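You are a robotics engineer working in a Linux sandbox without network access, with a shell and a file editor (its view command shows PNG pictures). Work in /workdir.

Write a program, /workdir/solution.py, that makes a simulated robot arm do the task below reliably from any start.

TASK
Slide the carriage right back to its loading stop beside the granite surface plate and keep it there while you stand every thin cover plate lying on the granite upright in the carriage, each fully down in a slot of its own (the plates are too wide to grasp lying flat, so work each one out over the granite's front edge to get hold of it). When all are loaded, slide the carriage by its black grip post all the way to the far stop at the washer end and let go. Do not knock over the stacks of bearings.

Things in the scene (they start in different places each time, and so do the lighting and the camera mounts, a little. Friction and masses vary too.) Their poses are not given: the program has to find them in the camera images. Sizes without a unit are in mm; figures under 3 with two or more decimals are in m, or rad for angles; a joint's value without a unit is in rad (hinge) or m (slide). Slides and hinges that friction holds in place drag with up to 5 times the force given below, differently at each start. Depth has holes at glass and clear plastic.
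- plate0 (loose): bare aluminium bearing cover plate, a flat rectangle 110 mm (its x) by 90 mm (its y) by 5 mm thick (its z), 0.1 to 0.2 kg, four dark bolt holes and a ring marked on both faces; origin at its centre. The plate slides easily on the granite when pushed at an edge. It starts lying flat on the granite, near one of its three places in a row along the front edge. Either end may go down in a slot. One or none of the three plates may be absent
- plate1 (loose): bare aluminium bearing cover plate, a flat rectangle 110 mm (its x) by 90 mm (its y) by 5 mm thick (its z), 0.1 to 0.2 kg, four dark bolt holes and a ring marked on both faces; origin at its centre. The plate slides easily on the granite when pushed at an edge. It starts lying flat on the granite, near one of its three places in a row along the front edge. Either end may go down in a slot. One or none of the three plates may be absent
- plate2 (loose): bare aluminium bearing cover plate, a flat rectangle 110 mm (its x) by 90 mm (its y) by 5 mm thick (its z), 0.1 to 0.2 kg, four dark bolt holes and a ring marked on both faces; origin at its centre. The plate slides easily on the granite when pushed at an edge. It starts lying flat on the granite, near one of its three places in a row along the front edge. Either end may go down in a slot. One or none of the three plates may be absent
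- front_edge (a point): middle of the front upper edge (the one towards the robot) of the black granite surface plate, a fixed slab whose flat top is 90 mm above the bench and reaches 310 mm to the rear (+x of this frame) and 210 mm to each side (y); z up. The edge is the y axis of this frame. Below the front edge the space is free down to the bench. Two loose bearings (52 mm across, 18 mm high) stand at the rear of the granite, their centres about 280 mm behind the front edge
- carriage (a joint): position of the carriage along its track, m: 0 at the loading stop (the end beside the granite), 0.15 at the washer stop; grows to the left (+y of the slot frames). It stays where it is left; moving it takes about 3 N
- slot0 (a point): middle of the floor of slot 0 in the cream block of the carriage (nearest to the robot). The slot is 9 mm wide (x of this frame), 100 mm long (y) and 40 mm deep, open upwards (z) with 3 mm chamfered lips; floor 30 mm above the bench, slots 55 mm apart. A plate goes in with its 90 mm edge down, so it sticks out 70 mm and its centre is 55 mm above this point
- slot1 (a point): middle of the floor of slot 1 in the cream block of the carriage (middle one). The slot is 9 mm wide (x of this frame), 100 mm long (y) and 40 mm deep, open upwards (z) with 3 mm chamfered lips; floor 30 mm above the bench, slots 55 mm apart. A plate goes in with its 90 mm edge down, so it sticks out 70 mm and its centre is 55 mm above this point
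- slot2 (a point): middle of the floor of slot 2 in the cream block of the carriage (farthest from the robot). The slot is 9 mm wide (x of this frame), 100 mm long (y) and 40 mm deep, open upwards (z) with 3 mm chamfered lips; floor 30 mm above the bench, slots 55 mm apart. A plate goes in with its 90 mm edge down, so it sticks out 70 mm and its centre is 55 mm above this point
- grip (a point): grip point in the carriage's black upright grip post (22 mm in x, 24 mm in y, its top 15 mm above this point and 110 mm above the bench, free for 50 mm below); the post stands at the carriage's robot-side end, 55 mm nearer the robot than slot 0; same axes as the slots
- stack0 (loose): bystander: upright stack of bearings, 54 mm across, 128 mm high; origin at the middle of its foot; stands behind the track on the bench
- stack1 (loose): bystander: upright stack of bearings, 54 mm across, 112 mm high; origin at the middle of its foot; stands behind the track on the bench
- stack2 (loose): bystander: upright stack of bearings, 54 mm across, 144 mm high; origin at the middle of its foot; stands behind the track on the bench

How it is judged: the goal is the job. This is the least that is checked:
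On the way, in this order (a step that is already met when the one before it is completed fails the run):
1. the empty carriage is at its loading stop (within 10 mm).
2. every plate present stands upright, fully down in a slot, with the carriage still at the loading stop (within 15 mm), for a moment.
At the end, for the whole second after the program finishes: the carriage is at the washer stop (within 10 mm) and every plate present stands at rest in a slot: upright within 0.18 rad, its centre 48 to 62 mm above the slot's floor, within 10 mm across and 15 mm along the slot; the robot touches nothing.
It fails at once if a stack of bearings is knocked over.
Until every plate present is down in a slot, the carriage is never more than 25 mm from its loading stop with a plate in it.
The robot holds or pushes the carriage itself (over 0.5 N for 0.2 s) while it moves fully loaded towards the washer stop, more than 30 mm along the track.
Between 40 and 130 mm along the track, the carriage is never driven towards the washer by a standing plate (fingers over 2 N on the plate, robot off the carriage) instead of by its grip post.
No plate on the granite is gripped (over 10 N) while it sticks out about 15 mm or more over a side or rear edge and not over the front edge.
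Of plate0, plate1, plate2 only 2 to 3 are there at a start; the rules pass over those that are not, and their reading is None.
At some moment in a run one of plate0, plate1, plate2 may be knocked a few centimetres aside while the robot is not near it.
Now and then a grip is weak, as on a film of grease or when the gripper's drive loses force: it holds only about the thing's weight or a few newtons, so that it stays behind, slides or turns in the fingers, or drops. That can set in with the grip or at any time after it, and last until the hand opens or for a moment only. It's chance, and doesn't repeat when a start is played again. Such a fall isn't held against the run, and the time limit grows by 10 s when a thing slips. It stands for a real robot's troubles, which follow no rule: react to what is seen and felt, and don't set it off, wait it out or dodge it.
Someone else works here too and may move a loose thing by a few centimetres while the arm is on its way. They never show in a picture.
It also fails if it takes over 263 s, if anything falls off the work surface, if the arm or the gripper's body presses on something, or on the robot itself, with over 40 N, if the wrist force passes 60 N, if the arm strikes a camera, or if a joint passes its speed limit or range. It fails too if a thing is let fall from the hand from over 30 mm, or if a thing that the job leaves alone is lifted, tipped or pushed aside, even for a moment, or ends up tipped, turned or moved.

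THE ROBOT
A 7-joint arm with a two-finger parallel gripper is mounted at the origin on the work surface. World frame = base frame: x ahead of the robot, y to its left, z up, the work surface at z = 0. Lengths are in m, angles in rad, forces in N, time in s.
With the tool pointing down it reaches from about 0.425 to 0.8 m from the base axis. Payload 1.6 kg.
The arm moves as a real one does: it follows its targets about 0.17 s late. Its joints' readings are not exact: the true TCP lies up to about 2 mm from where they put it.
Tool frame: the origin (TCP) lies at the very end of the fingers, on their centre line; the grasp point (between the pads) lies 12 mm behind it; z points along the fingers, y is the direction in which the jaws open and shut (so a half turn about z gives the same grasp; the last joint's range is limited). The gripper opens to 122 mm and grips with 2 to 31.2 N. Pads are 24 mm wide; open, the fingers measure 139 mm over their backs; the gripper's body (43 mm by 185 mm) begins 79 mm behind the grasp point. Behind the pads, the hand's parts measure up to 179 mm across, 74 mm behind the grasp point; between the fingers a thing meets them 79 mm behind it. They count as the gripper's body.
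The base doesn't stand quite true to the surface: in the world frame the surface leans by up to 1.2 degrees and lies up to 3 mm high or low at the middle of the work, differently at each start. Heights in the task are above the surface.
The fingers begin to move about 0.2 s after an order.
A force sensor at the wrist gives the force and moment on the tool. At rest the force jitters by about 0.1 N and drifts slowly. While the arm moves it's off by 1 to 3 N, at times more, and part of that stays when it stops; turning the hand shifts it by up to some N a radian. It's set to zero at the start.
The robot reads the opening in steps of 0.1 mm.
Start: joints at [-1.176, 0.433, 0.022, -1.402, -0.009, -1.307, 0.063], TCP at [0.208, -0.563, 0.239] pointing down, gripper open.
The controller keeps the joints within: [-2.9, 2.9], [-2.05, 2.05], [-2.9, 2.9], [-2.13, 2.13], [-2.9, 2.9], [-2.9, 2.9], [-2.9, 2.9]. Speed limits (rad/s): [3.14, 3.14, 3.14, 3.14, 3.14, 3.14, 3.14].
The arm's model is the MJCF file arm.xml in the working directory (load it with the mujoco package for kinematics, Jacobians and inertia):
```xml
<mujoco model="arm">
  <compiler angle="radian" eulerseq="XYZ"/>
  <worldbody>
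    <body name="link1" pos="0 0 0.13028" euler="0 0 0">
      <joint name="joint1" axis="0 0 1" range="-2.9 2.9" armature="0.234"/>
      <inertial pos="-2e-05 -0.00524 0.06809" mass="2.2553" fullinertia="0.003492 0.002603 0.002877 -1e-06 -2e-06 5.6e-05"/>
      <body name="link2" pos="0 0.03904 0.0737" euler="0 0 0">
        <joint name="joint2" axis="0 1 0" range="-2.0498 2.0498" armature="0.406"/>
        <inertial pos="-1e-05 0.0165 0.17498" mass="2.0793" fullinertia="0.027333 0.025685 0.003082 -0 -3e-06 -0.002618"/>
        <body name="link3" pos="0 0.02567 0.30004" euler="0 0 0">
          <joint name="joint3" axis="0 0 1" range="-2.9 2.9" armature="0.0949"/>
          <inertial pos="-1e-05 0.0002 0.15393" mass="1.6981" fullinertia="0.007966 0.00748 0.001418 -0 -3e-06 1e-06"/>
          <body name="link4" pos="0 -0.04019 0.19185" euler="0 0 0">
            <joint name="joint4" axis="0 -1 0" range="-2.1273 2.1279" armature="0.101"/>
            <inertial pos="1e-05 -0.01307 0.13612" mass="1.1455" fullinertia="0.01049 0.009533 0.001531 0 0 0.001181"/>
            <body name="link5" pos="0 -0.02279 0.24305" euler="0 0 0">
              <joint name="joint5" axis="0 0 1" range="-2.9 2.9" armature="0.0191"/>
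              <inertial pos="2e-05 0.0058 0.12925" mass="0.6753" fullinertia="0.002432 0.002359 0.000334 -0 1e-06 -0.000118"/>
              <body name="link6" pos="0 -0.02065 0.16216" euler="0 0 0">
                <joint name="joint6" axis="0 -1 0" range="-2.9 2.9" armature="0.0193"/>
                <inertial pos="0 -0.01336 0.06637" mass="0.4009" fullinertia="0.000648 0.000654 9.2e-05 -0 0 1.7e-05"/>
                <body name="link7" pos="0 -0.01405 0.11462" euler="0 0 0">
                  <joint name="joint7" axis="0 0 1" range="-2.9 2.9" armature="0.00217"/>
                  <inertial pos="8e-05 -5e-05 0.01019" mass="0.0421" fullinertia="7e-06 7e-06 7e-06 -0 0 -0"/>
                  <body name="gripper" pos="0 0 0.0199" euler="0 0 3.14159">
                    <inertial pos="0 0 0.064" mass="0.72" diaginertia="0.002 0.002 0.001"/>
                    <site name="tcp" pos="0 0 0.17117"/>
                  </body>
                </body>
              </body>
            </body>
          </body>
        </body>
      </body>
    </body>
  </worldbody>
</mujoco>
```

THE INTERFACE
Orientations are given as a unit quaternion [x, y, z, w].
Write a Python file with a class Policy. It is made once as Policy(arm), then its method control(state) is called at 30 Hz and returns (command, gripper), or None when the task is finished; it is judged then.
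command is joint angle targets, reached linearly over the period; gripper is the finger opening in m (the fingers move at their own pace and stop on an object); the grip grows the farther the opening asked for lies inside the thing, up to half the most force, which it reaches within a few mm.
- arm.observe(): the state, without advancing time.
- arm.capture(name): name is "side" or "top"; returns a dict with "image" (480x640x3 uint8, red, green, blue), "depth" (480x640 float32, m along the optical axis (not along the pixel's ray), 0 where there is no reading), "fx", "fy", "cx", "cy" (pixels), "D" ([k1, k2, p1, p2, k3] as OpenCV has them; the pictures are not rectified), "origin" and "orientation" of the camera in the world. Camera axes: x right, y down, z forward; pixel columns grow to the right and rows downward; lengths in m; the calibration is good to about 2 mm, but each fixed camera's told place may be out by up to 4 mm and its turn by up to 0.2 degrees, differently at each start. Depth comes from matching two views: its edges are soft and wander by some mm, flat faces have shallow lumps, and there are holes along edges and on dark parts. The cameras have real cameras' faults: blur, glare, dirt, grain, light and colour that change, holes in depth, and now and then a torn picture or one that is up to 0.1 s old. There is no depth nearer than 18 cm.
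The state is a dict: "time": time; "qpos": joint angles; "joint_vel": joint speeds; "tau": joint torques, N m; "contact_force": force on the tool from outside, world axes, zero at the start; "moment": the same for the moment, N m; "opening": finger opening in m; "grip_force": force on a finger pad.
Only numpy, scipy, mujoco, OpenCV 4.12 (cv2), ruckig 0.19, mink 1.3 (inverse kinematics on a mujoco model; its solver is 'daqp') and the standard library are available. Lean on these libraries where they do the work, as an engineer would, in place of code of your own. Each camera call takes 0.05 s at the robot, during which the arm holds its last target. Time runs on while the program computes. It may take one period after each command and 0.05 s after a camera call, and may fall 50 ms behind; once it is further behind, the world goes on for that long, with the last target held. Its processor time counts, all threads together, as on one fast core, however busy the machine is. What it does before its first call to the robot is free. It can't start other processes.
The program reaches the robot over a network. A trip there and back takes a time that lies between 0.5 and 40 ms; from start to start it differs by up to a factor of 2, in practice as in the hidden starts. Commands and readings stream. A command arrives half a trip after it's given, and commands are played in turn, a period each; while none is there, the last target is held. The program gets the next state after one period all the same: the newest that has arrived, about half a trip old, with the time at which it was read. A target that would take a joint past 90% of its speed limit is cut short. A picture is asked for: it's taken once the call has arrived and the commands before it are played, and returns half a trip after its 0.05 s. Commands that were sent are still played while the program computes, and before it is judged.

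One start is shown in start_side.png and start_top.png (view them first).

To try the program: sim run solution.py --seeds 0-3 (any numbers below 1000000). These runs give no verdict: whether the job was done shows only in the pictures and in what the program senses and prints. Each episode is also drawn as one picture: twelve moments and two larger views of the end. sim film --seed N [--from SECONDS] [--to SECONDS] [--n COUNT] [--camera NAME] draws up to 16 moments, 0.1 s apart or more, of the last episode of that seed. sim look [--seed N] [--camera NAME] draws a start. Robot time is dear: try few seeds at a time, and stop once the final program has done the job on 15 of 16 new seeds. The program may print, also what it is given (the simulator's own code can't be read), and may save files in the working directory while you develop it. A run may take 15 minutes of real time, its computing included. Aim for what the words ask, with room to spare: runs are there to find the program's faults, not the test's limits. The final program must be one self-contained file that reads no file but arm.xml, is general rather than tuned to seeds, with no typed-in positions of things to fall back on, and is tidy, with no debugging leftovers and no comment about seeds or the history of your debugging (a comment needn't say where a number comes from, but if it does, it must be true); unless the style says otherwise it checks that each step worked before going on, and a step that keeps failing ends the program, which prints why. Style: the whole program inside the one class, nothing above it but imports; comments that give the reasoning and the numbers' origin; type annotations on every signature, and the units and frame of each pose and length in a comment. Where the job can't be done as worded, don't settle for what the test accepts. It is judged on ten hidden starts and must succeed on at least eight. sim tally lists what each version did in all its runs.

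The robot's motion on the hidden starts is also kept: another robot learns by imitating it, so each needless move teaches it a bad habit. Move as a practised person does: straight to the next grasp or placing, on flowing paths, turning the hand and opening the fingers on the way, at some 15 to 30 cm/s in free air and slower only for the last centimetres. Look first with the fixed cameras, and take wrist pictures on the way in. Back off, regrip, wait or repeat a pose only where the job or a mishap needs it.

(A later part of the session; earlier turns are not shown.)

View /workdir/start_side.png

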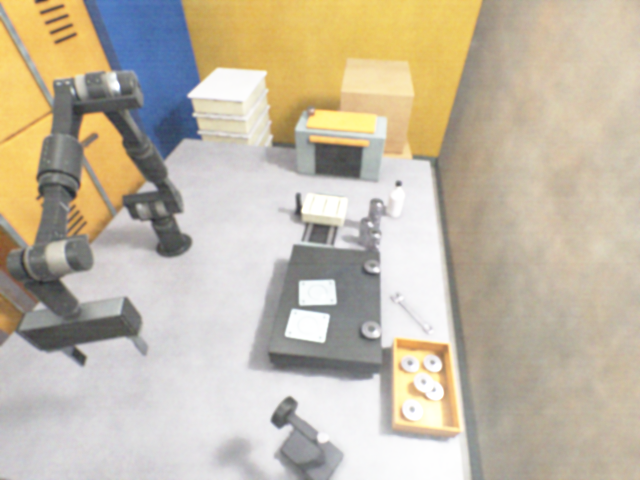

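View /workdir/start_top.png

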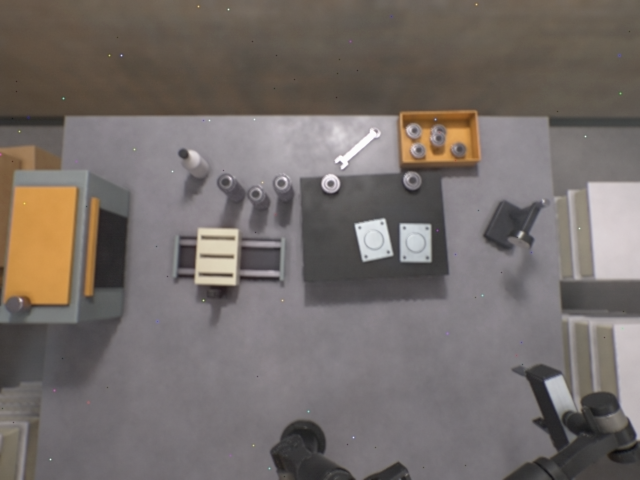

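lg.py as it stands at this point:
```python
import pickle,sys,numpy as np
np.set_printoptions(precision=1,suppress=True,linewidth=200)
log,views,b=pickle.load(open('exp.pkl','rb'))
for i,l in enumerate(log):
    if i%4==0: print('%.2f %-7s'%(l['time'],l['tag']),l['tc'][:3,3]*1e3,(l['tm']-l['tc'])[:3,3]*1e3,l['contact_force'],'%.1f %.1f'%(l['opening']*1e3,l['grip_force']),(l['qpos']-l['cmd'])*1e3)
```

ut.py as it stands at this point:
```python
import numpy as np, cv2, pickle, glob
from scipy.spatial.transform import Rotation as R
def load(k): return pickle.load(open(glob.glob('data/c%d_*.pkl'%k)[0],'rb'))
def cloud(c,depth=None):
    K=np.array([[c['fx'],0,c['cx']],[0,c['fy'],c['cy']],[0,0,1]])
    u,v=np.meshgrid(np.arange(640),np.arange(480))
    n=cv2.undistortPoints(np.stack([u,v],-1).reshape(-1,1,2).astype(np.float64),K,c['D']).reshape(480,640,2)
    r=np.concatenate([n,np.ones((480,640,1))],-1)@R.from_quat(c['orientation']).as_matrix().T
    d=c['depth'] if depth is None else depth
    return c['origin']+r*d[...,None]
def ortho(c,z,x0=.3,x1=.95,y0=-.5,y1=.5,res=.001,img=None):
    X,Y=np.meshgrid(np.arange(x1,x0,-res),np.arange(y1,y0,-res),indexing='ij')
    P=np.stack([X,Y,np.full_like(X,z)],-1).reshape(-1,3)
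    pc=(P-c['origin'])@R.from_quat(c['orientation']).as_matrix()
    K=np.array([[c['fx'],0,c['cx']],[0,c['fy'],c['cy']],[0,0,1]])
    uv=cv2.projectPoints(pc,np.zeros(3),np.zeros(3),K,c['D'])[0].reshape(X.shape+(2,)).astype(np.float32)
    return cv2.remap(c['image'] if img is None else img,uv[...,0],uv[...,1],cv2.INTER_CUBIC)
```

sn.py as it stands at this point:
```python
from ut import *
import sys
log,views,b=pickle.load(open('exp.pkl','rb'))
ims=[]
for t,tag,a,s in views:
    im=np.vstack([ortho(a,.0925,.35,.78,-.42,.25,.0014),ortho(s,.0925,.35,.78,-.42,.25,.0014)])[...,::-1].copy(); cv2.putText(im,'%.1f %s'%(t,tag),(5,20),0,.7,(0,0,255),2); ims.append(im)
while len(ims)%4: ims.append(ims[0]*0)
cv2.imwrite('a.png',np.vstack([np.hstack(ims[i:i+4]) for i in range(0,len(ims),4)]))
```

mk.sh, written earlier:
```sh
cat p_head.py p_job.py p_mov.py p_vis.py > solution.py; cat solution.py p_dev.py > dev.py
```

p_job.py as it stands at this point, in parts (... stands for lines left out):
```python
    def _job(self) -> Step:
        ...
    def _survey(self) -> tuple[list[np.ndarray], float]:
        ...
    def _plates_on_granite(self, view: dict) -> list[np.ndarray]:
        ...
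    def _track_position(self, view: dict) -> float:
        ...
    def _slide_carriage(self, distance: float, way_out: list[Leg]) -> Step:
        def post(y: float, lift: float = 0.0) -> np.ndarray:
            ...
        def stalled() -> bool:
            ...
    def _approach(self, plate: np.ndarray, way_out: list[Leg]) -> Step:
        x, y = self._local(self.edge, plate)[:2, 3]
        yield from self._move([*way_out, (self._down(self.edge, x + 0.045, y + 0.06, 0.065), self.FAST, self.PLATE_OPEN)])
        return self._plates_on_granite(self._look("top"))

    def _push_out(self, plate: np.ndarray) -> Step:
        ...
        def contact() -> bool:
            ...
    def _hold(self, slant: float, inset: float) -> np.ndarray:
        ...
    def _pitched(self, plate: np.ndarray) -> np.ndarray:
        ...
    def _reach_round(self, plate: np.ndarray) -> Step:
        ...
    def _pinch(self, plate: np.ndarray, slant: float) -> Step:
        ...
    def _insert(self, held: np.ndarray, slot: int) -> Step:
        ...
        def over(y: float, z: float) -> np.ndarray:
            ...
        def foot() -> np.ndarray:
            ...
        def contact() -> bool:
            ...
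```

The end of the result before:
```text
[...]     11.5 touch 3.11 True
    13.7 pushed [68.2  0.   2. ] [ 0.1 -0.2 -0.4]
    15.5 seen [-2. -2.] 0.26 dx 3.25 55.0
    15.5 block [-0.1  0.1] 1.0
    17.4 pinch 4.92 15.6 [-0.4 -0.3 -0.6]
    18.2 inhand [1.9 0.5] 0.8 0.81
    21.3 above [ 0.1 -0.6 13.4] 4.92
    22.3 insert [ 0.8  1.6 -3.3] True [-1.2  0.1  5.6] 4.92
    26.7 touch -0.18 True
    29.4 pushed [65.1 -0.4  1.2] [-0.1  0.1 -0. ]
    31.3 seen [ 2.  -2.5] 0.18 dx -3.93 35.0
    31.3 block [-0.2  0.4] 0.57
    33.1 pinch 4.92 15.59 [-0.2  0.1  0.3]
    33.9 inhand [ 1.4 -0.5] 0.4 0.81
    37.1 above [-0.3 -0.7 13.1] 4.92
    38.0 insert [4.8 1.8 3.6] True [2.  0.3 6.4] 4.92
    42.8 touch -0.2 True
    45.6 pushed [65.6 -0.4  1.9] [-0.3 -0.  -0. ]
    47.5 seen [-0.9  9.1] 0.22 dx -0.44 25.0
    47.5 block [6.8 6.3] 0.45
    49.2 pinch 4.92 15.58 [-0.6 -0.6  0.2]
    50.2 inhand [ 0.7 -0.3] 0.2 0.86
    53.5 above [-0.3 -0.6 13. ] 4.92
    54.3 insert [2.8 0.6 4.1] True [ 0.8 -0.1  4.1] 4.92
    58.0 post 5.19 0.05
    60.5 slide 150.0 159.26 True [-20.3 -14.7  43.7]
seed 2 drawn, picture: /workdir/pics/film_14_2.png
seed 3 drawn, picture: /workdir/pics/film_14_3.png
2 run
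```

```bash
cd /workdir; cat > lg.py <<'E'
import pickle,sys,numpy as np,glob
np.set_printoptions(precision=1,suppress=True,linewidth=200)
def rd(tag):
    f=open(glob.glob('logs/*%s*'%tag)[0],'rb'); L=[];S=[];I=None
    while 1:
        try: a,b,I=pickle.load(f); L+=a;S+=b
        except EOFError: break
    return L,S,I
if __name__=='__main__':
    L,S,I=rd(sys.argv[1]); a,b=map(float,sys.argv[2:4]); n=int(sys.argv[4]) if len(sys.argv)>4 else 2
    for l in L[::n]:
        if a<l['time']<b: print('%.2f'%l['time'],l['tc'][:3,3]*1e3,(l['tm']-l['tc'])[:3,3]*1e3,l['contact_force'],l['moment']*100,'%.1f %.1f'%(l['opening']*1e3,l['grip_force']))
E
python lg.py 17676_7423 21.4 24.5; sim film --seed 2 --from 21.6 --to 24.6 --n 4
```

View /workdir/pics/film_14_2.png

View /workdir/pics/film_14_3.png

```text
21.46 [519.3 169.4 167.1] [-0.7 -1.6  6.7] [-0.4 -0.6 -1.6] [-61.6   6.1   0.4] 4.9 15.6
21.52 [519.3 169.4 167.1] [-0.5 -1.   3.5] [ 0.1  0.1 -1.8] [-62.2   5.8  -0.7] 4.9 15.6
21.59 [519.3 169.4 167.1] [-0.3 -0.7  1.7] [-0.5 -0.7 -1.4] [-61.2   5.9   0. ] 4.9 15.6
21.66 [519.3 169.4 167.1] [-0.1 -0.6  0.9] [-0.3 -0.3 -1. ] [-61.    6.4   0.2] 4.9 15.6
21.73 [519.4 169.4 166.9] [ 0.  -0.5  0.6] [-0.1 -0.3 -1.1] [-58.6   6.3   0.8] 4.9 15.6
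21.79 [519.4 169.4 166.4] [ 0.  -0.4  0.9] [-0.2 -0.3 -1.1] [-60.3   5.    0.1] 4.9 15.6
21.86 [519.4 169.4 165.4] [ 0.1 -0.3  1.8] [ 0.1 -0.5 -1. ] [-60.5   5.8   0.7] 4.9 15.6
21.93 [519.4 169.4 163.9] [ 0.  -0.3  3. ] [ 0.  -0.4 -1.1] [-58.8   4.8   0.7] 4.9 15.6
21.99 [519.4 169.4 162.1] [ 0.  -0.2  4.2] [ 0.3 -0.7 -1.2] [-60.4   4.9   0.8] 4.9 15.6
22.06 [519.4 169.4 160.1] [ 0.  -0.2  5.2] [ 0.5 -0.7 -1.1] [-60.1   5.2   2. ] 4.9 15.6
22.12 [519.4 169.4 158.1] [ 0.  -0.1  5.8] [-0.  -0.4 -0.7] [-57.7   5.   -0.7] 4.9 15.6
22.19 [519.4 169.4 156.1] [ 0.  -0.1  6.1] [-0.2 -0.1 -0.8] [-59.5   5.7   0.5] 4.9 15.6
22.26 [519.4 169.4 154.1] [ 0.  -0.1  6.3] [-0.1 -0.9 -1.2] [-61.5   4.9  -0.4] 4.9 15.6
22.32 [519.4 169.4 152. ] [ 0.  -0.1  6.4] [ 0.  -0.5 -0.6] [-59.3   5.   -0.5] 4.9 15.6
22.39 [519.4 169.4 149.6] [ 0.  -0.1  6.8] [ 0.4 -0.8 -0.8] [-59.2   5.8   0.7] 4.9 15.6
22.46 [519.4 169.4 147. ] [ 0.  -0.   7.4] [-0.3 -0.8 -1.1] [-60.6   5.3  -0.1] 4.9 15.6
22.52 [519.5 169.4 144. ] [0.3 0.5 9.8] [-0.7 -1.   3.1] [-10.3   9.9   6.7] 4.9 15.6
22.59 [519.5 169.4 144.1] [0.8 1.2 9.7] [-0.4 -2.5  6.7] [20.2  3.4  4.8] 4.9 15.6
22.66 [519.5 169.4 144.8] [1.2 1.8 9. ] [-1.5 -1.6  8. ] [49.7 10.7 16.7] 4.9 15.6
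22.73 [519.5 169.4 146.3] [2.5 2.  7.5] [-1.3 -0.5 10.4] [86.  13.4 17.1] 4.9 15.6
22.79 [519.4 169.4 148.6] [2.5 2.1 5.3] [-1.8 -1.6 11.1] [86.7 15.6 22. ] 4.9 15.6
22.86 [519.4 169.4 150.9] [2.5 2.1 2.9] [-1.7 -1.2 10.8] [86.7 16.6 19.8] 4.9 15.6
22.93 [519.4 169.4 152.6] [2.6 2.1 1.2] [-1.6 -1.3 10.7] [86.3 14.6 21.3] 4.9 15.6
22.99 [519.4 169.4 153.5] [2.6 2.1 0.3] [-1.  -0.9 10. ] [78.5  2.7 12.6] 4.9 15.6
23.06 [519.3 169.4 153.7] [2.3 2.1 0.1] [-0.2 -0.6  8. ] [63.5 -8.1 -3.7] 4.9 15.6
23.12 [519.3 169.4 153.7] [1.7 2.2 0.1] [-0.5 -0.8  6.9] [ 48.4 -16.1  -8.9] 4.9 15.6
23.19 [519.3 169.4 153.7] [1.7 2.2 0.1] [ 0.4 -0.8  6. ] [ 49.8 -17.   -8.5] 4.9 15.6
23.26 [519.3 169.4 153.7] [1.8 2.2 0.1] [ 0.2 -0.6  5.6] [ 51.7 -14.5  -9.2] 4.9 15.6
23.32 [519.3 169.4 153.7] [1.8 2.2 0.1] [ 0.4 -0.4  5.5] [ 52.4 -16.8  -7.3] 4.9 15.6
23.39 [519.3 169.4 153.7] [-0.2 -1.2 -5.5] [ 0.2 -2.4 -4. ] [-89.8  10.9   1.8] 8.0 0.0
23.46 [519.3 169.4 153.7] [-0.4 -1.3 -4.7] [1.2 0.8 1.9] [-31.3  -4.3  -8.1] 18.5 0.0
23.52 [519.3 169.4 153.8] [-1.  -1.8 -4.2] [-2.2  0.2  0.4] [-42.7   9.3   8.9] 27.0 0.0
23.59 [519.4 169.4 154.3] [-0.2 -1.3 -4.5] [ 1.8  0.3 -0.1] [-49.    1.8  -4.3] 29.2 0.0
23.66 [519.4 169.4 156.6] [-1.3 -0.4 -6.1] [-0.9 -0.4 -0.7] [-48.    9.8   8.6] 29.8 0.1
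23.73 [519.5 169.4 161.6] [ -1.2   1.1 -10.1] [0.5 0.1 0. ] [-42.6   1.9  -2.5] 29.9 0.0
23.79 [519.7 169.4 169.9] [ -1.8   1.  -17.1] [-0.2 -0.1  0.4] [-47.3   3.5   2. ] 29.9 0.0
23.86 [519.9 169.2 180.8] [ -1.8   0.6 -25.1] [ 0.4 -0.7 -0.3] [-48.4   3.9   1.1] 29.9 0.0
23.93 [520.5 167.8 192.1] [ -2.2   2.3 -30.9] [-0.7 -1.5 -1.3] [-47.3   3.1  -0.1] 29.9 0.0
23.99 [522.1 163.6 201.1] [ -3.6   6.8 -31.6] [-1.2 -0.6 -0.6] [-45.3   5.    1.8] 29.9 0.0
24.06 [525.4 155.6 206.4] [ -6.2  14.  -26.9] [-0.1 -0.7 -0.9] [-46.9   4.1   1. ] 29.9 0.0
24.12 [530.3 143.4 207.7] [-10.3  25.2 -17.8] [0.8 0.8 0.1] [-42.5   5.    0.7] 29.9 0.0
24.19 [536.4 127.9 206.2] [-14.7  37.1  -7.5] [ 0.2 -0.9  1.5] [-39.3   3.8   3.9] 29.9 0.0
24.26 [543.  110.8 203.3] [-18.2  46.5   0.9] [-0.6 -0.4 -1.3] [-42.6   2.   -0.1] 29.9 0.0
24.32 [549.7  93.5 200.1] [-20.9  53.2   9.3] [-0.9  0.1  1.7] [-35.3   3.8   5.2] 33.2 0.0
24.39 [556.4  76.2 197. ] [-21.3  57.   13.4] [-0.5  0.3  0.4] [-36.8  -1.3  -0.7] 43.5 0.0
24.46 [563.1  58.8 194. ] [-22.2  58.4  14.8] [-0.7 -1.7  1. ] [-40.4  -0.8  -0.5] 52.0 0.0
picture: /workdir/pics/part_1_2.png
```

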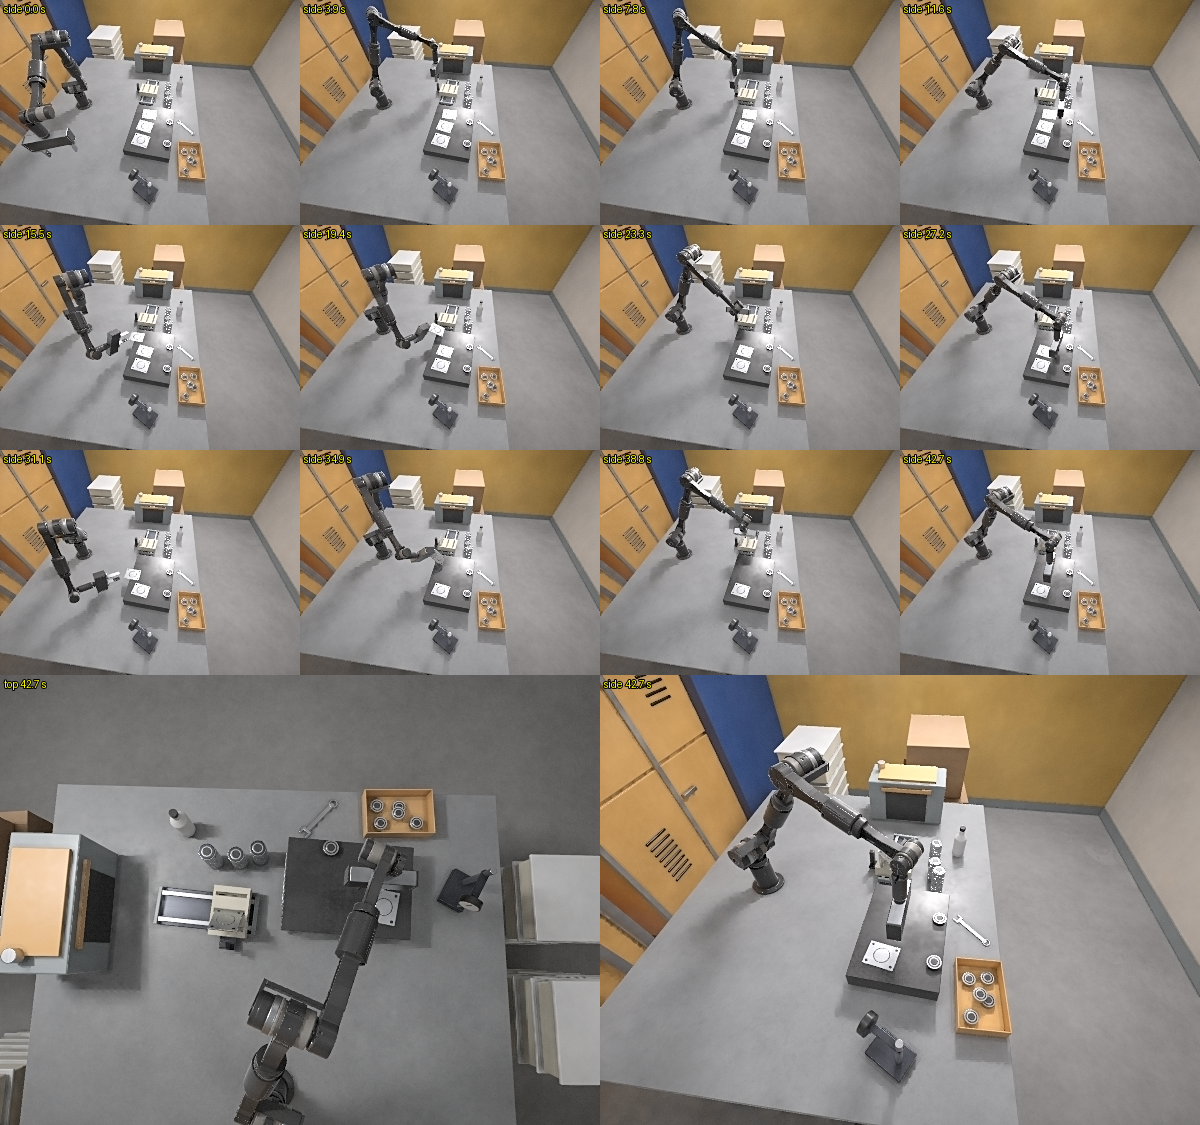

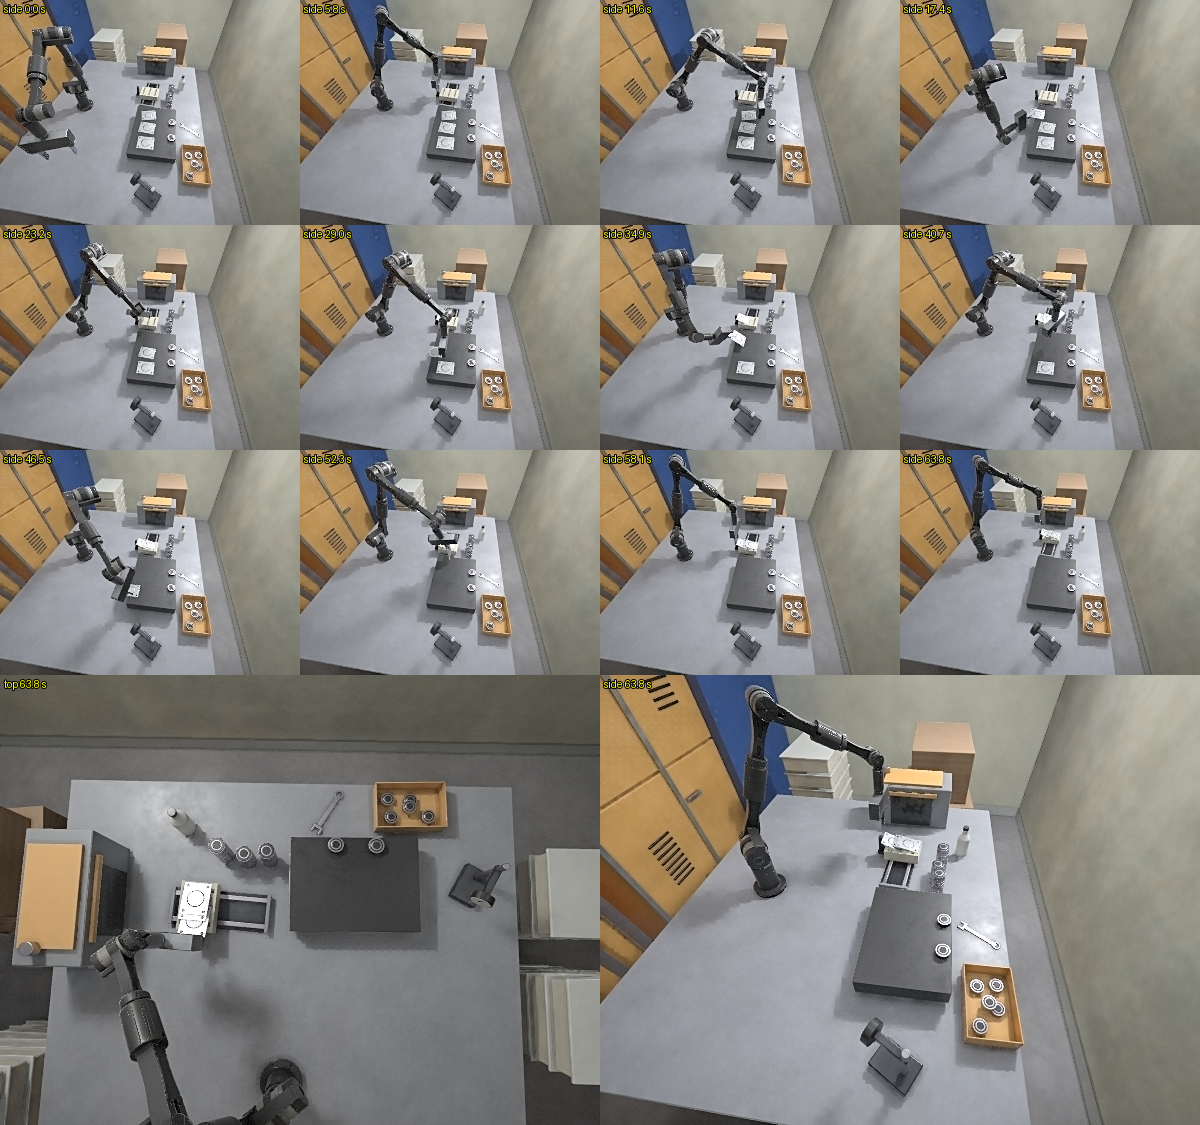

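```bash
cd /workdir; cat > sn.py <<'E'
from ut import *
from lg import rd
import sys
ims=[]
for tag in sys.argv[1].split(','):
  L,S,I=rd(tag); a,b=map(float,sys.argv[2:4]); box=eval(sys.argv[4]) if len(sys.argv)>4 else (.3,.8,-.45,.4,.0018)
  for t,n,c in S:
    if a<=t<=b:
      im=ortho(c,.08,*box)[...,::-1].copy(); cv2.putText(im,'%.1f %s'%(t,n),(5,20),0,.7,(0,0,255),2); ims.append(im)
while len(ims)%4: ims.append(ims[0]*0)
cv2.imwrite('a.png',np.vstack([np.hstack(ims[i:i+4]) for i in range(0,len(ims),4)]))
E
python sn.py 17676_7423,17676_7422 15 50 "(.42,.7,.02,.3,.0007)"
```

View /workdir/a.png

View /workdir/pics/part_1_2.png

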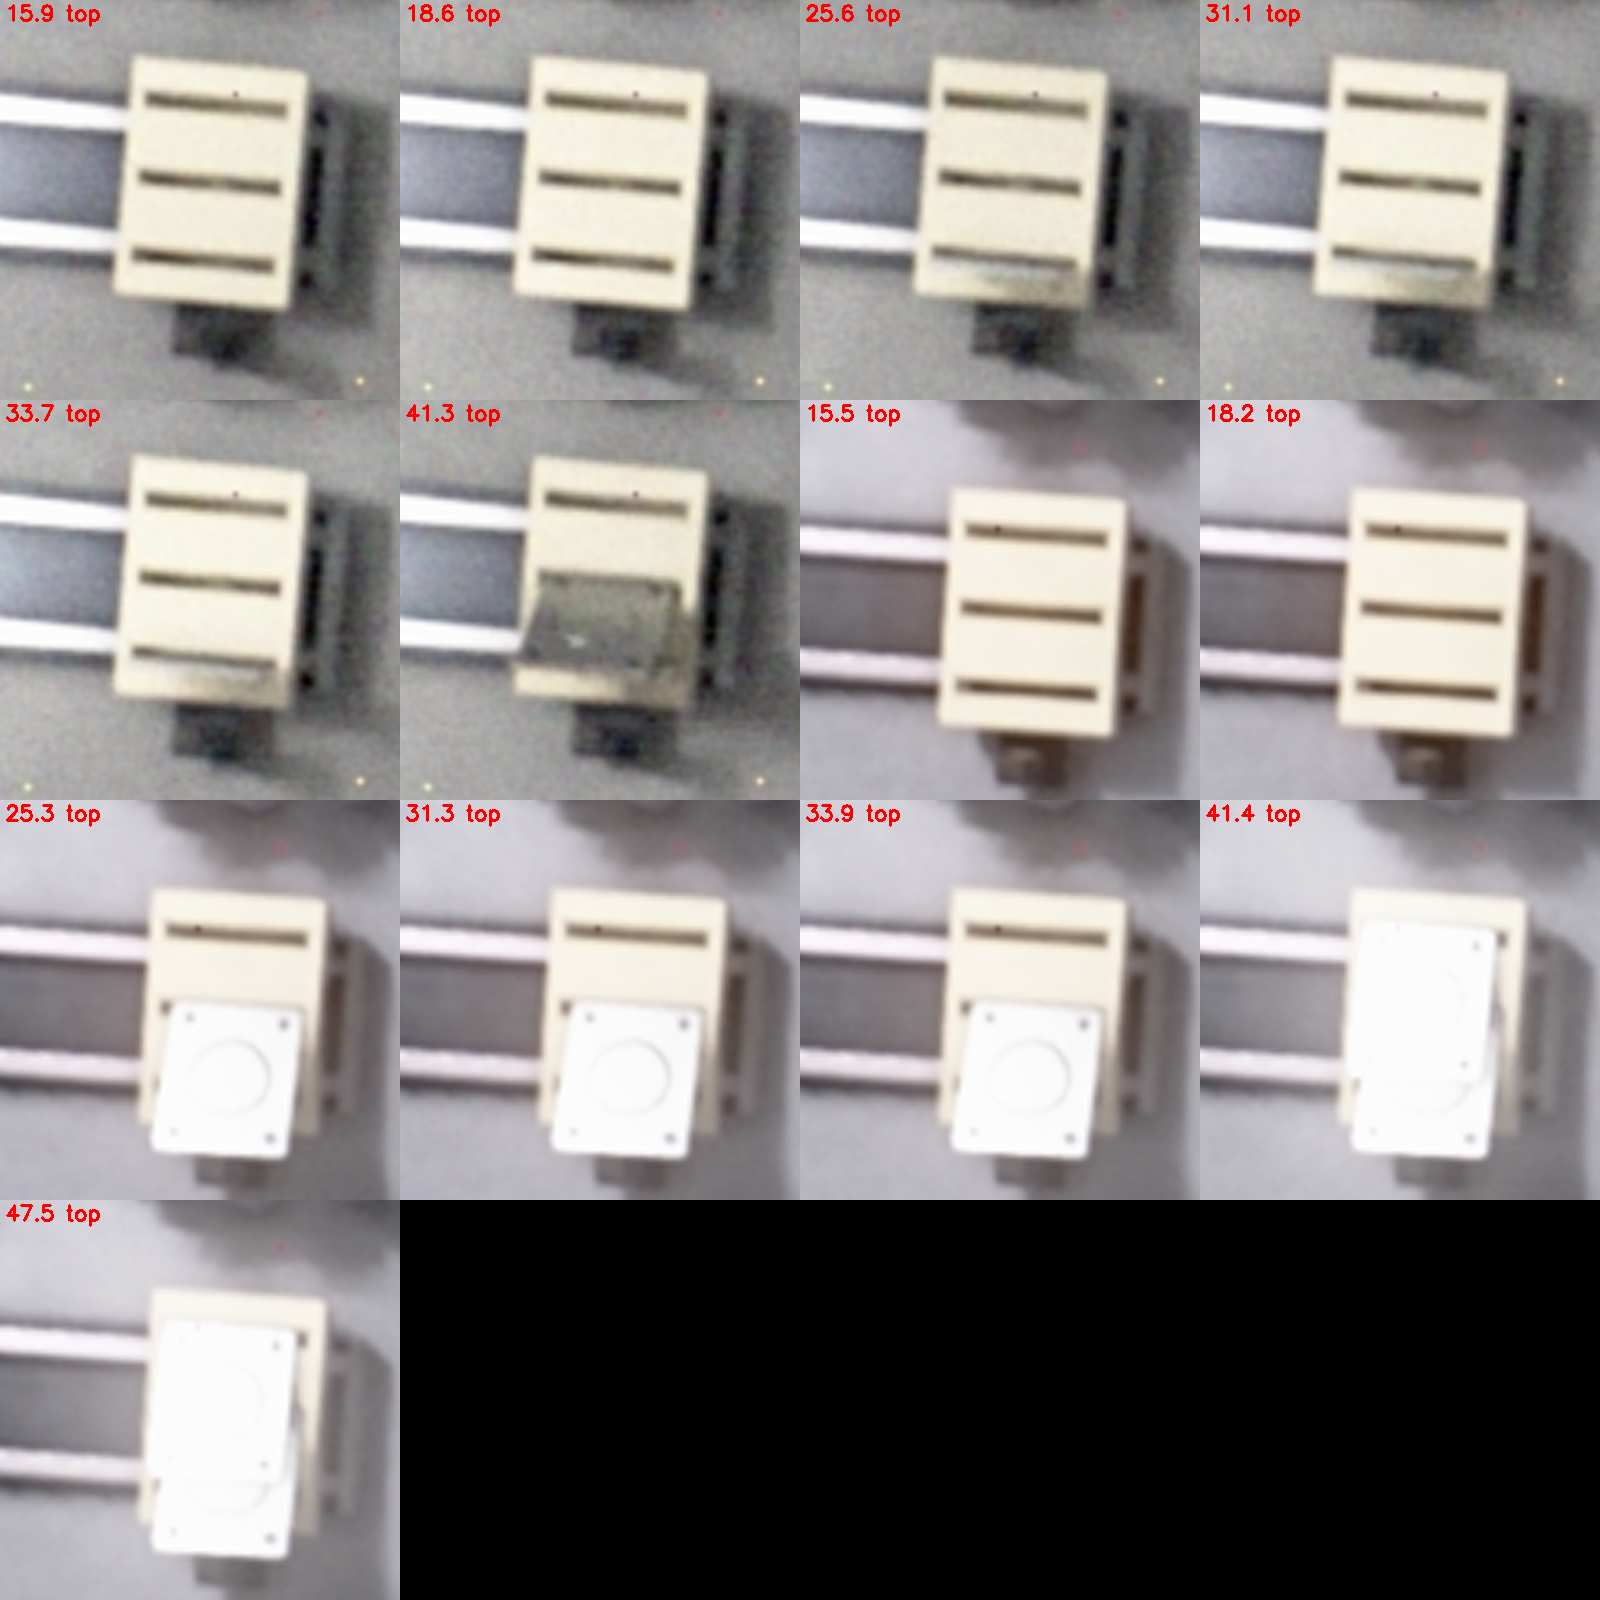

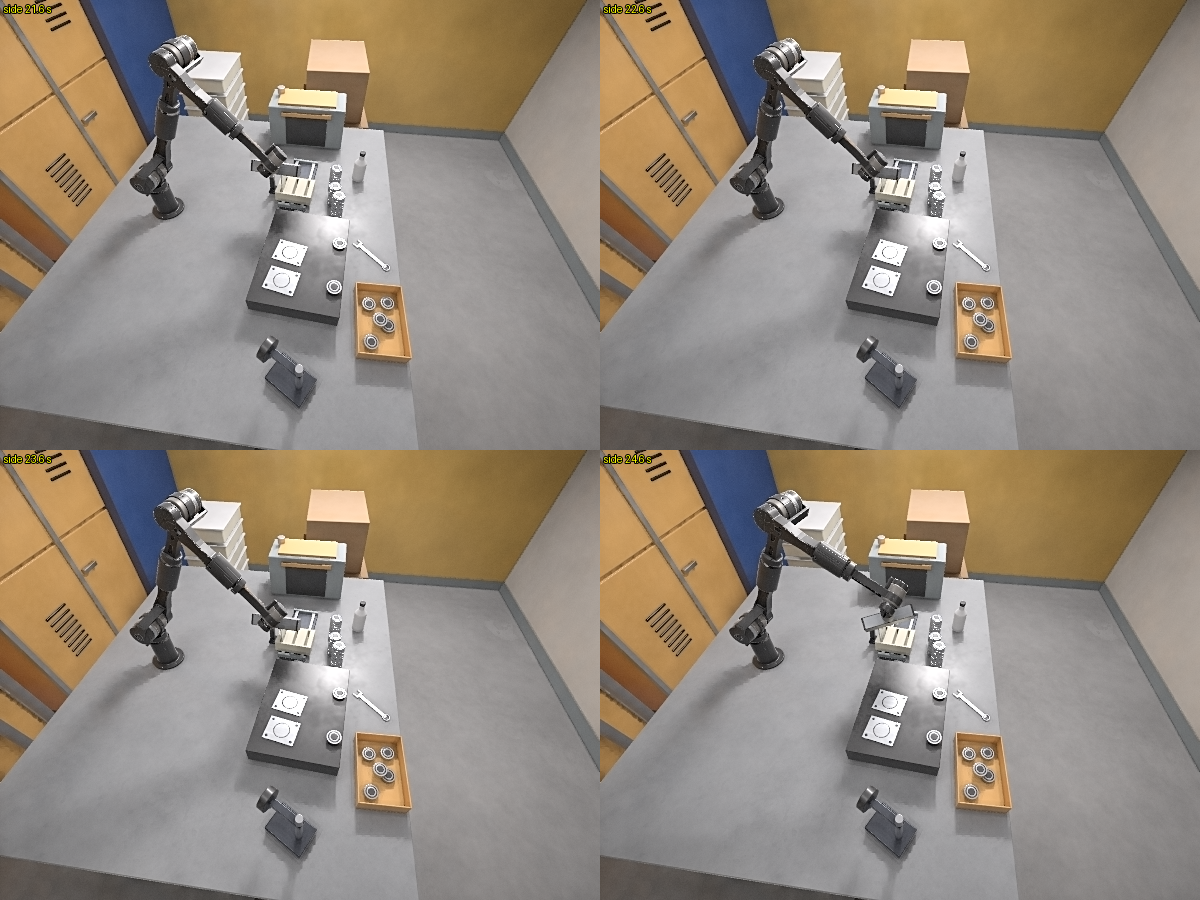

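```bash
cd /workdir; cat > p_probe.py <<'E'

    def _slide_carriage(self, distance, way_out):
        if self.filled: return
        yield from super()._slide_carriage(distance, way_out)
        def post(l): return self.block @ self._hand(np.array([-.11,0,.013+l]), np.array([0,0,-1.]), np.array([1.,0,0]))
        yield from self._move([self._rise(.05,.05),(post(.05),.2,.05),(post(0),.1,.05)])
        yield from self._settle(); yield from self._fingers(0.)
        for i in range(8): yield
        self.note('postx', (self._tool_in(self.block)[0]+.11)*1e3, self.state['contact_force'], self.state['opening']*1e3)
        yield from self._fingers(.05); self.cum=0
    def _reach_round(self, plate):
        b=self.bench.copy(); r=yield from super()._reach_round(plate); self.bench=b
        return r
    def _insert(self, held, slot):
        upright = np.array([[0, 0, 1, 0], [0, 1, 0, 0], [-1, 0, 0, self.PLATE_HALF[0]], [0, 0, 0, 1.0]])
        mouth = self.block @ self._flat((slot - 1) * self.SLOT_PITCH, 0)
        def over(x, y, z): return mouth @ self._flat(x, y, 0, z) @ upright @ held
        def foot(): return self._local(mouth, self._pose(self.state["qpos"]) @ np.linalg.inv(held) @ np.linalg.inv(upright))[:3, 3]
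        yield from self._move([(over(0,-0.125, 0.06), self.FAST, 0.0), (over(0,0, 0.035), 0.2, 0.0), (over(0,0, 0.012), self.NEAR, 0.0)])
        good=[]
        for x in np.arange(-8,9,2)/1e3:
            yield from self._move([(over(x,0,.007),.06,0.)])
            for i in range(8): yield
            f0=self.state['contact_force'][2]
            hit=yield from self._move([(over(x,0,-.015),.02,0.)],lambda:self.state['contact_force'][2]-f0>3)
            a=foot()
            for i in range(9): yield
            self.note('probe',x*1e3,hit,a*1e3,foot()*1e3,self.state['contact_force'])
            if foot()[2]<-.007: good.append(x)
            yield from self._move([(over(x,0,.007),.08,0.)])
        x=np.mean(good)
        yield from self._move([(over(x,0,.007),.06,0.)]); f0=self.state['contact_force'][2]
        yield from self._move([(over(x,0,-.05),.03,0.)],lambda:self.state['contact_force'][2]-f0>4)
        self.note('down',foot()*1e3)
        yield from self._move([(over(x,0, foot()[2]), self.NEAR, 0.0)])
        yield from self._fingers(self.SLOT_OPEN)
E
sed -i 's/y + 0.06, 0.065/y + 0.10, 0.065/' p_job.py; sh mk.sh; cat dev.py p_probe.py > probe.py; sim run probe.py --seeds 3-4
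```

```text
seed 3: ran (142.56 s, 0.18 s of it while the program computed)
  peaks (forces smoothed over 0.04 s; joint_speed as a share of its limit): {'wrist_N': 21.82, 'joint_speed': 0.57}; upsets: ['plate2 knocked at 32.2 s']
  printed:
    log 17851_9684
    0.0 prior [ 0.3  0.3 -0.2]
    5.0 post 0.13 0.02
    7.1 slide -46.0 -56.25 True [-0.3 18.4  5. ]
    11.6 postx -0.78 [-0.9 -0.6 -0. ] 21.9
    15.2 touch 3.13 True
    17.4 pushed [68.2 -0.2  2. ] [-0.3 -0.2 -0.8]
    19.2 seen [-1.8 -1. ] 0.19 dx 3.05 55.0
    19.2 block [-0.1 -0. ] 1.0
    21.1 pinch 4.92 15.58 [-1.  -0.3  0.1]
    21.9 inhand [1.4 0.5] 0.53 0.83
    26.9 probe -8.0 True [-7.5  0.5 -0.3] [-7.   1.9 -0.4] [-0.6 -0.7  7.1]
    29.5 probe -6.0 True [-4.   1.1 -0.3] [-3.9  2.2 -0.5] [-0.6 -0.6  7.5]
    32.8 probe -4.0 False [ -3.5   0.  -14.3] [ -3.6  -0.3 -14.9] [ 0.1 -0.3 -1.2]
    36.2 probe -2.0 False [ -2.    0.1 -14.3] [ -2.    0.2 -14.9] [ 0.  -0.2 -1.4]
    38.9 probe 0.0 True [ 2.1  1.  -0.2] [ 2.4  2.  -0.5] [-0.9 -0.7  7. ]
    41.6 probe 2.0 True [ 4.3  0.7 -0.1] [ 4.7  1.7 -0.5] [-0.9 -0.5  8. ]
    44.2 probe 4.0 True [ 6.1  1.4 -0.1] [ 6.3  2.3 -0.5] [-0.9 -0.6  7.8]
    46.9 probe 6.0 True [ 8.3  0.7 -0.1] [ 8.6  1.6 -0.5] [-0.5 -0.6  7.6]
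    49.6 probe 8.0 True [10.1  1.2 -0.1] [10.4  2.1 -0.5] [-0.5 -0.8  7.9]
    53.0 down [ -2.6   1.2 -40.2]
    57.1 touch -0.13 True
    59.5 pushed [65.7 -0.2  1.7] [-0.1 -0.1 -0.2]
    61.3 seen [-1.1 -3.1] 0.21 dx -0.19 45.0
    61.3 block [-0.2  0.1] 1.0
    63.1 pinch 4.92 15.59 [-0.7  0.2  0.2]
    64.0 inhand [1.3 0.3] 0.37 0.86
    69.2 probe -8.0 True [-7.3  1.1 -0.1] [-6.4  2.8 -0.3] [-0.8 -0.9  7.7]
    71.8 probe -6.0 True [-4.3  1.4 -0.1] [-3.9  2.3 -0.4] [-0.7 -0.2  7.8]
    75.1 probe -4.0 False [ -3.5   0.  -14.2] [ -3.5  -0.  -14.8] [ 0.8 -0.2 -1.5]
    78.5 probe -2.0 False [ -1.9  -0.1 -14.4] [ -1.9  -0.1 -14.9] [ 0.1 -0.2 -1.6]
    81.3 probe 0.0 True [ 1.7  1.7 -0. ] [ 2.   2.5 -0.3] [-1.2 -1.3  7.9]
    83.9 probe 2.0 True [ 4.   1.7 -0. ] [ 4.6  3.6 -0.3] [-0.9 -1.1  8.4]
    86.6 probe 4.0 True [ 6.  1. -0.] [ 6.7  1.5 -0.3] [-1.2 -0.7  8.9]
    89.3 probe 6.0 True [7.8 1.3 0. ] [ 8.4  1.8 -0.3] [-0.9 -0.7  8.9]
    92.0 probe 8.0 True [9.9 0.9 0. ] [10.6  1.4 -0.3] [-1.1 -0.4  8.9]
    95.4 down [ -2.7   0.9 -39.9]
    100.2 touch -0.27 True
    102.9 pushed [77.6  4.  -0. ] [ 5.7 -0.1  5.1]
    104.8 seen [-0.2  1.4] 0.4 dx 10.84 25.0
    104.8 block [-0.3  0.1] 1.0
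    106.6 pinch 4.92 15.58 [-0.4 -0.9  0.5]
    107.5 inhand [ 1.  -0.4] 0.07 0.86
    113.0 probe -8.0 True [-7.1  0.7 -0.4] [-5.4  2.1 -0.5] [-1.8 -0.5 10. ]
    115.7 probe -6.0 True [-4.4  0.8 -0.3] [-3.1 -2.5 -7.4] [ 1.2 -2.  -3.6]
    119.0 probe -4.0 False [ -3.2  -0.7 -14.1] [ -3.2  -2.5 -15. ] [ 1.1  0.2 -1.7]
    122.4 probe -2.0 False [ -1.9  -0.1 -14.4] [ -1.9  -0.  -14.9] [ 0.5  0.1 -1.8]
    125.2 probe 0.0 True [ 1.9  0.5 -0.2] [ 2.2  1.6 -0.5] [-0.8 -0.4  7.2]
    127.8 probe 2.0 True [ 3.6  0.6 -0.1] [ 4.1  4.3 -0.5] [-0.5 -0.9  7.4]
    130.5 probe 4.0 True [ 5.7  0.6 -0.1] [ 6.5  2.6 -0.5] [-0.3 -0.4  7.5]
    133.2 probe 6.0 True [ 7.7  0.7 -0.2] [ 8.8  1.  -0.5] [-1.4 -1.3  9.5]
    136.0 probe 8.0 True [ 9.6  0.9 -0.2] [10.7  1.8 -0.5] [-1.2 -1.1 10.1]
    139.4 down [ -3.2   0.3 -40.1]
seed 4: ran (140.34 s, 0.19 s of it while the program computed)
  peaks (forces smoothed over 0.04 s; joint_speed as a share of its limit): {'wrist_N': 19.17, 'joint_speed': 0.66}
  printed:
    log 17851_9685
    0.0 prior [ 1.4 -0.5  0.7]
    5.2 post 1.31 0.02
    7.3 slide -99.0 -107.9 True [-0.4 15.1  8.2]
    11.7 postx 2.74 [ 6.8  2.1 -2.9] 21.9
    15.6 touch 0.81 True
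    18.4 pushed [65.2 -0.9  1.1] [ 1.  -0.4  0.1]
    20.3 seen [-3.5  0.4] -0.48 dx 1.75 55.0
    20.3 block [-0.   0.5] 1.0
    22.2 pinch 4.92 15.57 [ 0.9 -0.4 -0.6]
    23.0 inhand [2.4 3.8] 0.7 0.81
    28.1 probe -8.0 True [-6.9  1.   2.5] [-6.5  3.8  1.8] [-0.6 -0.1  6.9]
    30.6 probe -6.0 True [-3.3  0.2  2.1] [-2.9  1.7  1.8] [-0.4 -0.7  8.8]
    33.2 probe -4.0 True [-1.6  0.9  1.9] [-1.4  3.9  1.7] [-0.4 -1.1  8.1]
    36.5 probe -2.0 False [ -0.2  -2.7 -14.2] [ -0.4  -2.5 -15. ] [ 2.9 -0.1 -1.5]
    39.9 probe 0.0 False [ -0.    0.2 -14.3] [ -0.    0.2 -14.9] [ 0.1  0.3 -2.1]
    42.5 probe 2.0 True [4.6 0.6 2.2] [4.6 2.7 1.7] [ 0.2 -1.1  6.1]
    45.1 probe 4.0 True [6.6 1.3 2.1] [6.6 4.5 1.7] [-0.2 -0.9  7. ]
    47.6 probe 6.0 True [8.6 1.2 2.2] [8.5 4.9 1.7] [ 0.1 -1.1  7.1]
    50.2 probe 8.0 True [10.6  1.1  2.2] [10.7  4.8  1.8] [ 0.2 -1.4  7.2]
    53.5 down [ -0.    1.  -37.9]
    57.9 touch -0.02 True
    60.6 pushed [65.2 -0.2  0.5] [ 0.7  0.2 -0.1]
    62.5 seen [-4.4  2. ] -0.92 dx 2.59 40.0
    62.5 block [0.2 1. ] 1.0
    64.3 pinch 4.92 15.54 [-0.3 -0.1 -1.4]
    65.1 inhand [2.8 3.3] 0.52 0.81
    70.3 probe -8.0 True [-6.7  0.6  3.4] [-5.9  3.2  2.8] [-0.4 -0.1  7.5]
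    72.9 probe -6.0 True [-3.5  0.6  3.1] [-2.7  1.1  2.8] [-0.7 -0.9 10.7]
    75.5 probe -4.0 True [-1.6  1.2  3.1] [-0.9  3.   2.8] [-0.5 -0.9  9.9]
    78.8 probe -2.0 False [ -0.2  -1.8 -14. ] [ -0.5  -1.5 -14.8] [ 3.2 -0.4 -1.9]
    82.2 probe 0.0 False [  0.2  -0.4 -14.3] [  0.2  -0.5 -14.9] [ 0.2  0.2 -2. ]
    84.8 probe 2.0 True [5.  0.7 3.2] [5.3 1.8 2.8] [-0.  -0.1  8.1]
    87.3 probe 4.0 True [6.5 1.2 3.2] [6.9 5.1 2.8] [-0.6 -1.2  8.8]
    90.0 probe 6.0 True [8.5 1.  3.2] [8.8 4.5 2.8] [-0.5 -1.5  9.9]
    92.5 probe 8.0 True [10.6  1.3  3.2] [11.4  3.2  2.8] [-0.7 -1.  10.5]
    95.8 down [  0.3   0.3 -36.7]
    100.5 touch 0.01 True
    103.3 pushed [65.8 -1.7  2.3] [1.2 0.  0. ]
    105.2 seen [-4.6 -1.4] -0.27 dx 3.45 25.0
    105.2 block [0.6 1.3] 1.0
    106.9 pinch 5.07 15.54 [ 0.7  0.  -1.2]
    107.8 inhand [4.  2.6] 0.14 0.89
    113.1 probe -8.0 True [-7.1  0.6  4.7] [-6.3  2.   4.5] [-0.5 -0.7  8.2]
    115.5 probe -6.0 True [-2.8  0.4  4.8] [-2.4  0.6  4.5] [0.1 0.  8.9]
    118.1 probe -4.0 True [-1.6  1.2  4.6] [-0.9  2.6  4.5] [-0.5 -1.4 11.3]
    121.4 probe -2.0 False [  0.2  -4.3 -14.2] [ -0.4  -1.3 -14.7] [ 3.9 -0.3 -1.4]
    124.8 probe 0.0 False [  0.3  -0.2 -14.3] [  0.3  -0.3 -14.9] [ 0.9 -0.1 -1.5]
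    127.4 probe 2.0 True [5.1 0.6 4.7] [5.4 1.7 4.5] [-0.4 -1.2 10.3]
    129.9 probe 4.0 True [6.5 1.3 4.8] [6.9 3.7 4.5] [-0.6 -1.2 10.2]
    132.5 probe 6.0 True [8.5 1.3 4.8] [8.9 3.  4.5] [-0.6 -1.2 10.5]
    135.1 probe 8.0 True [11.   0.7  4.7] [11.9  0.6  4.5] [-0.4  0.  10.5]
    137.1 down [-0.1  0.5  4.6]
seed 3 drawn, picture: /workdir/pics/film_16_3.png
seed 4 drawn, picture: /workdir/pics/film_16_4.png
2 run
```

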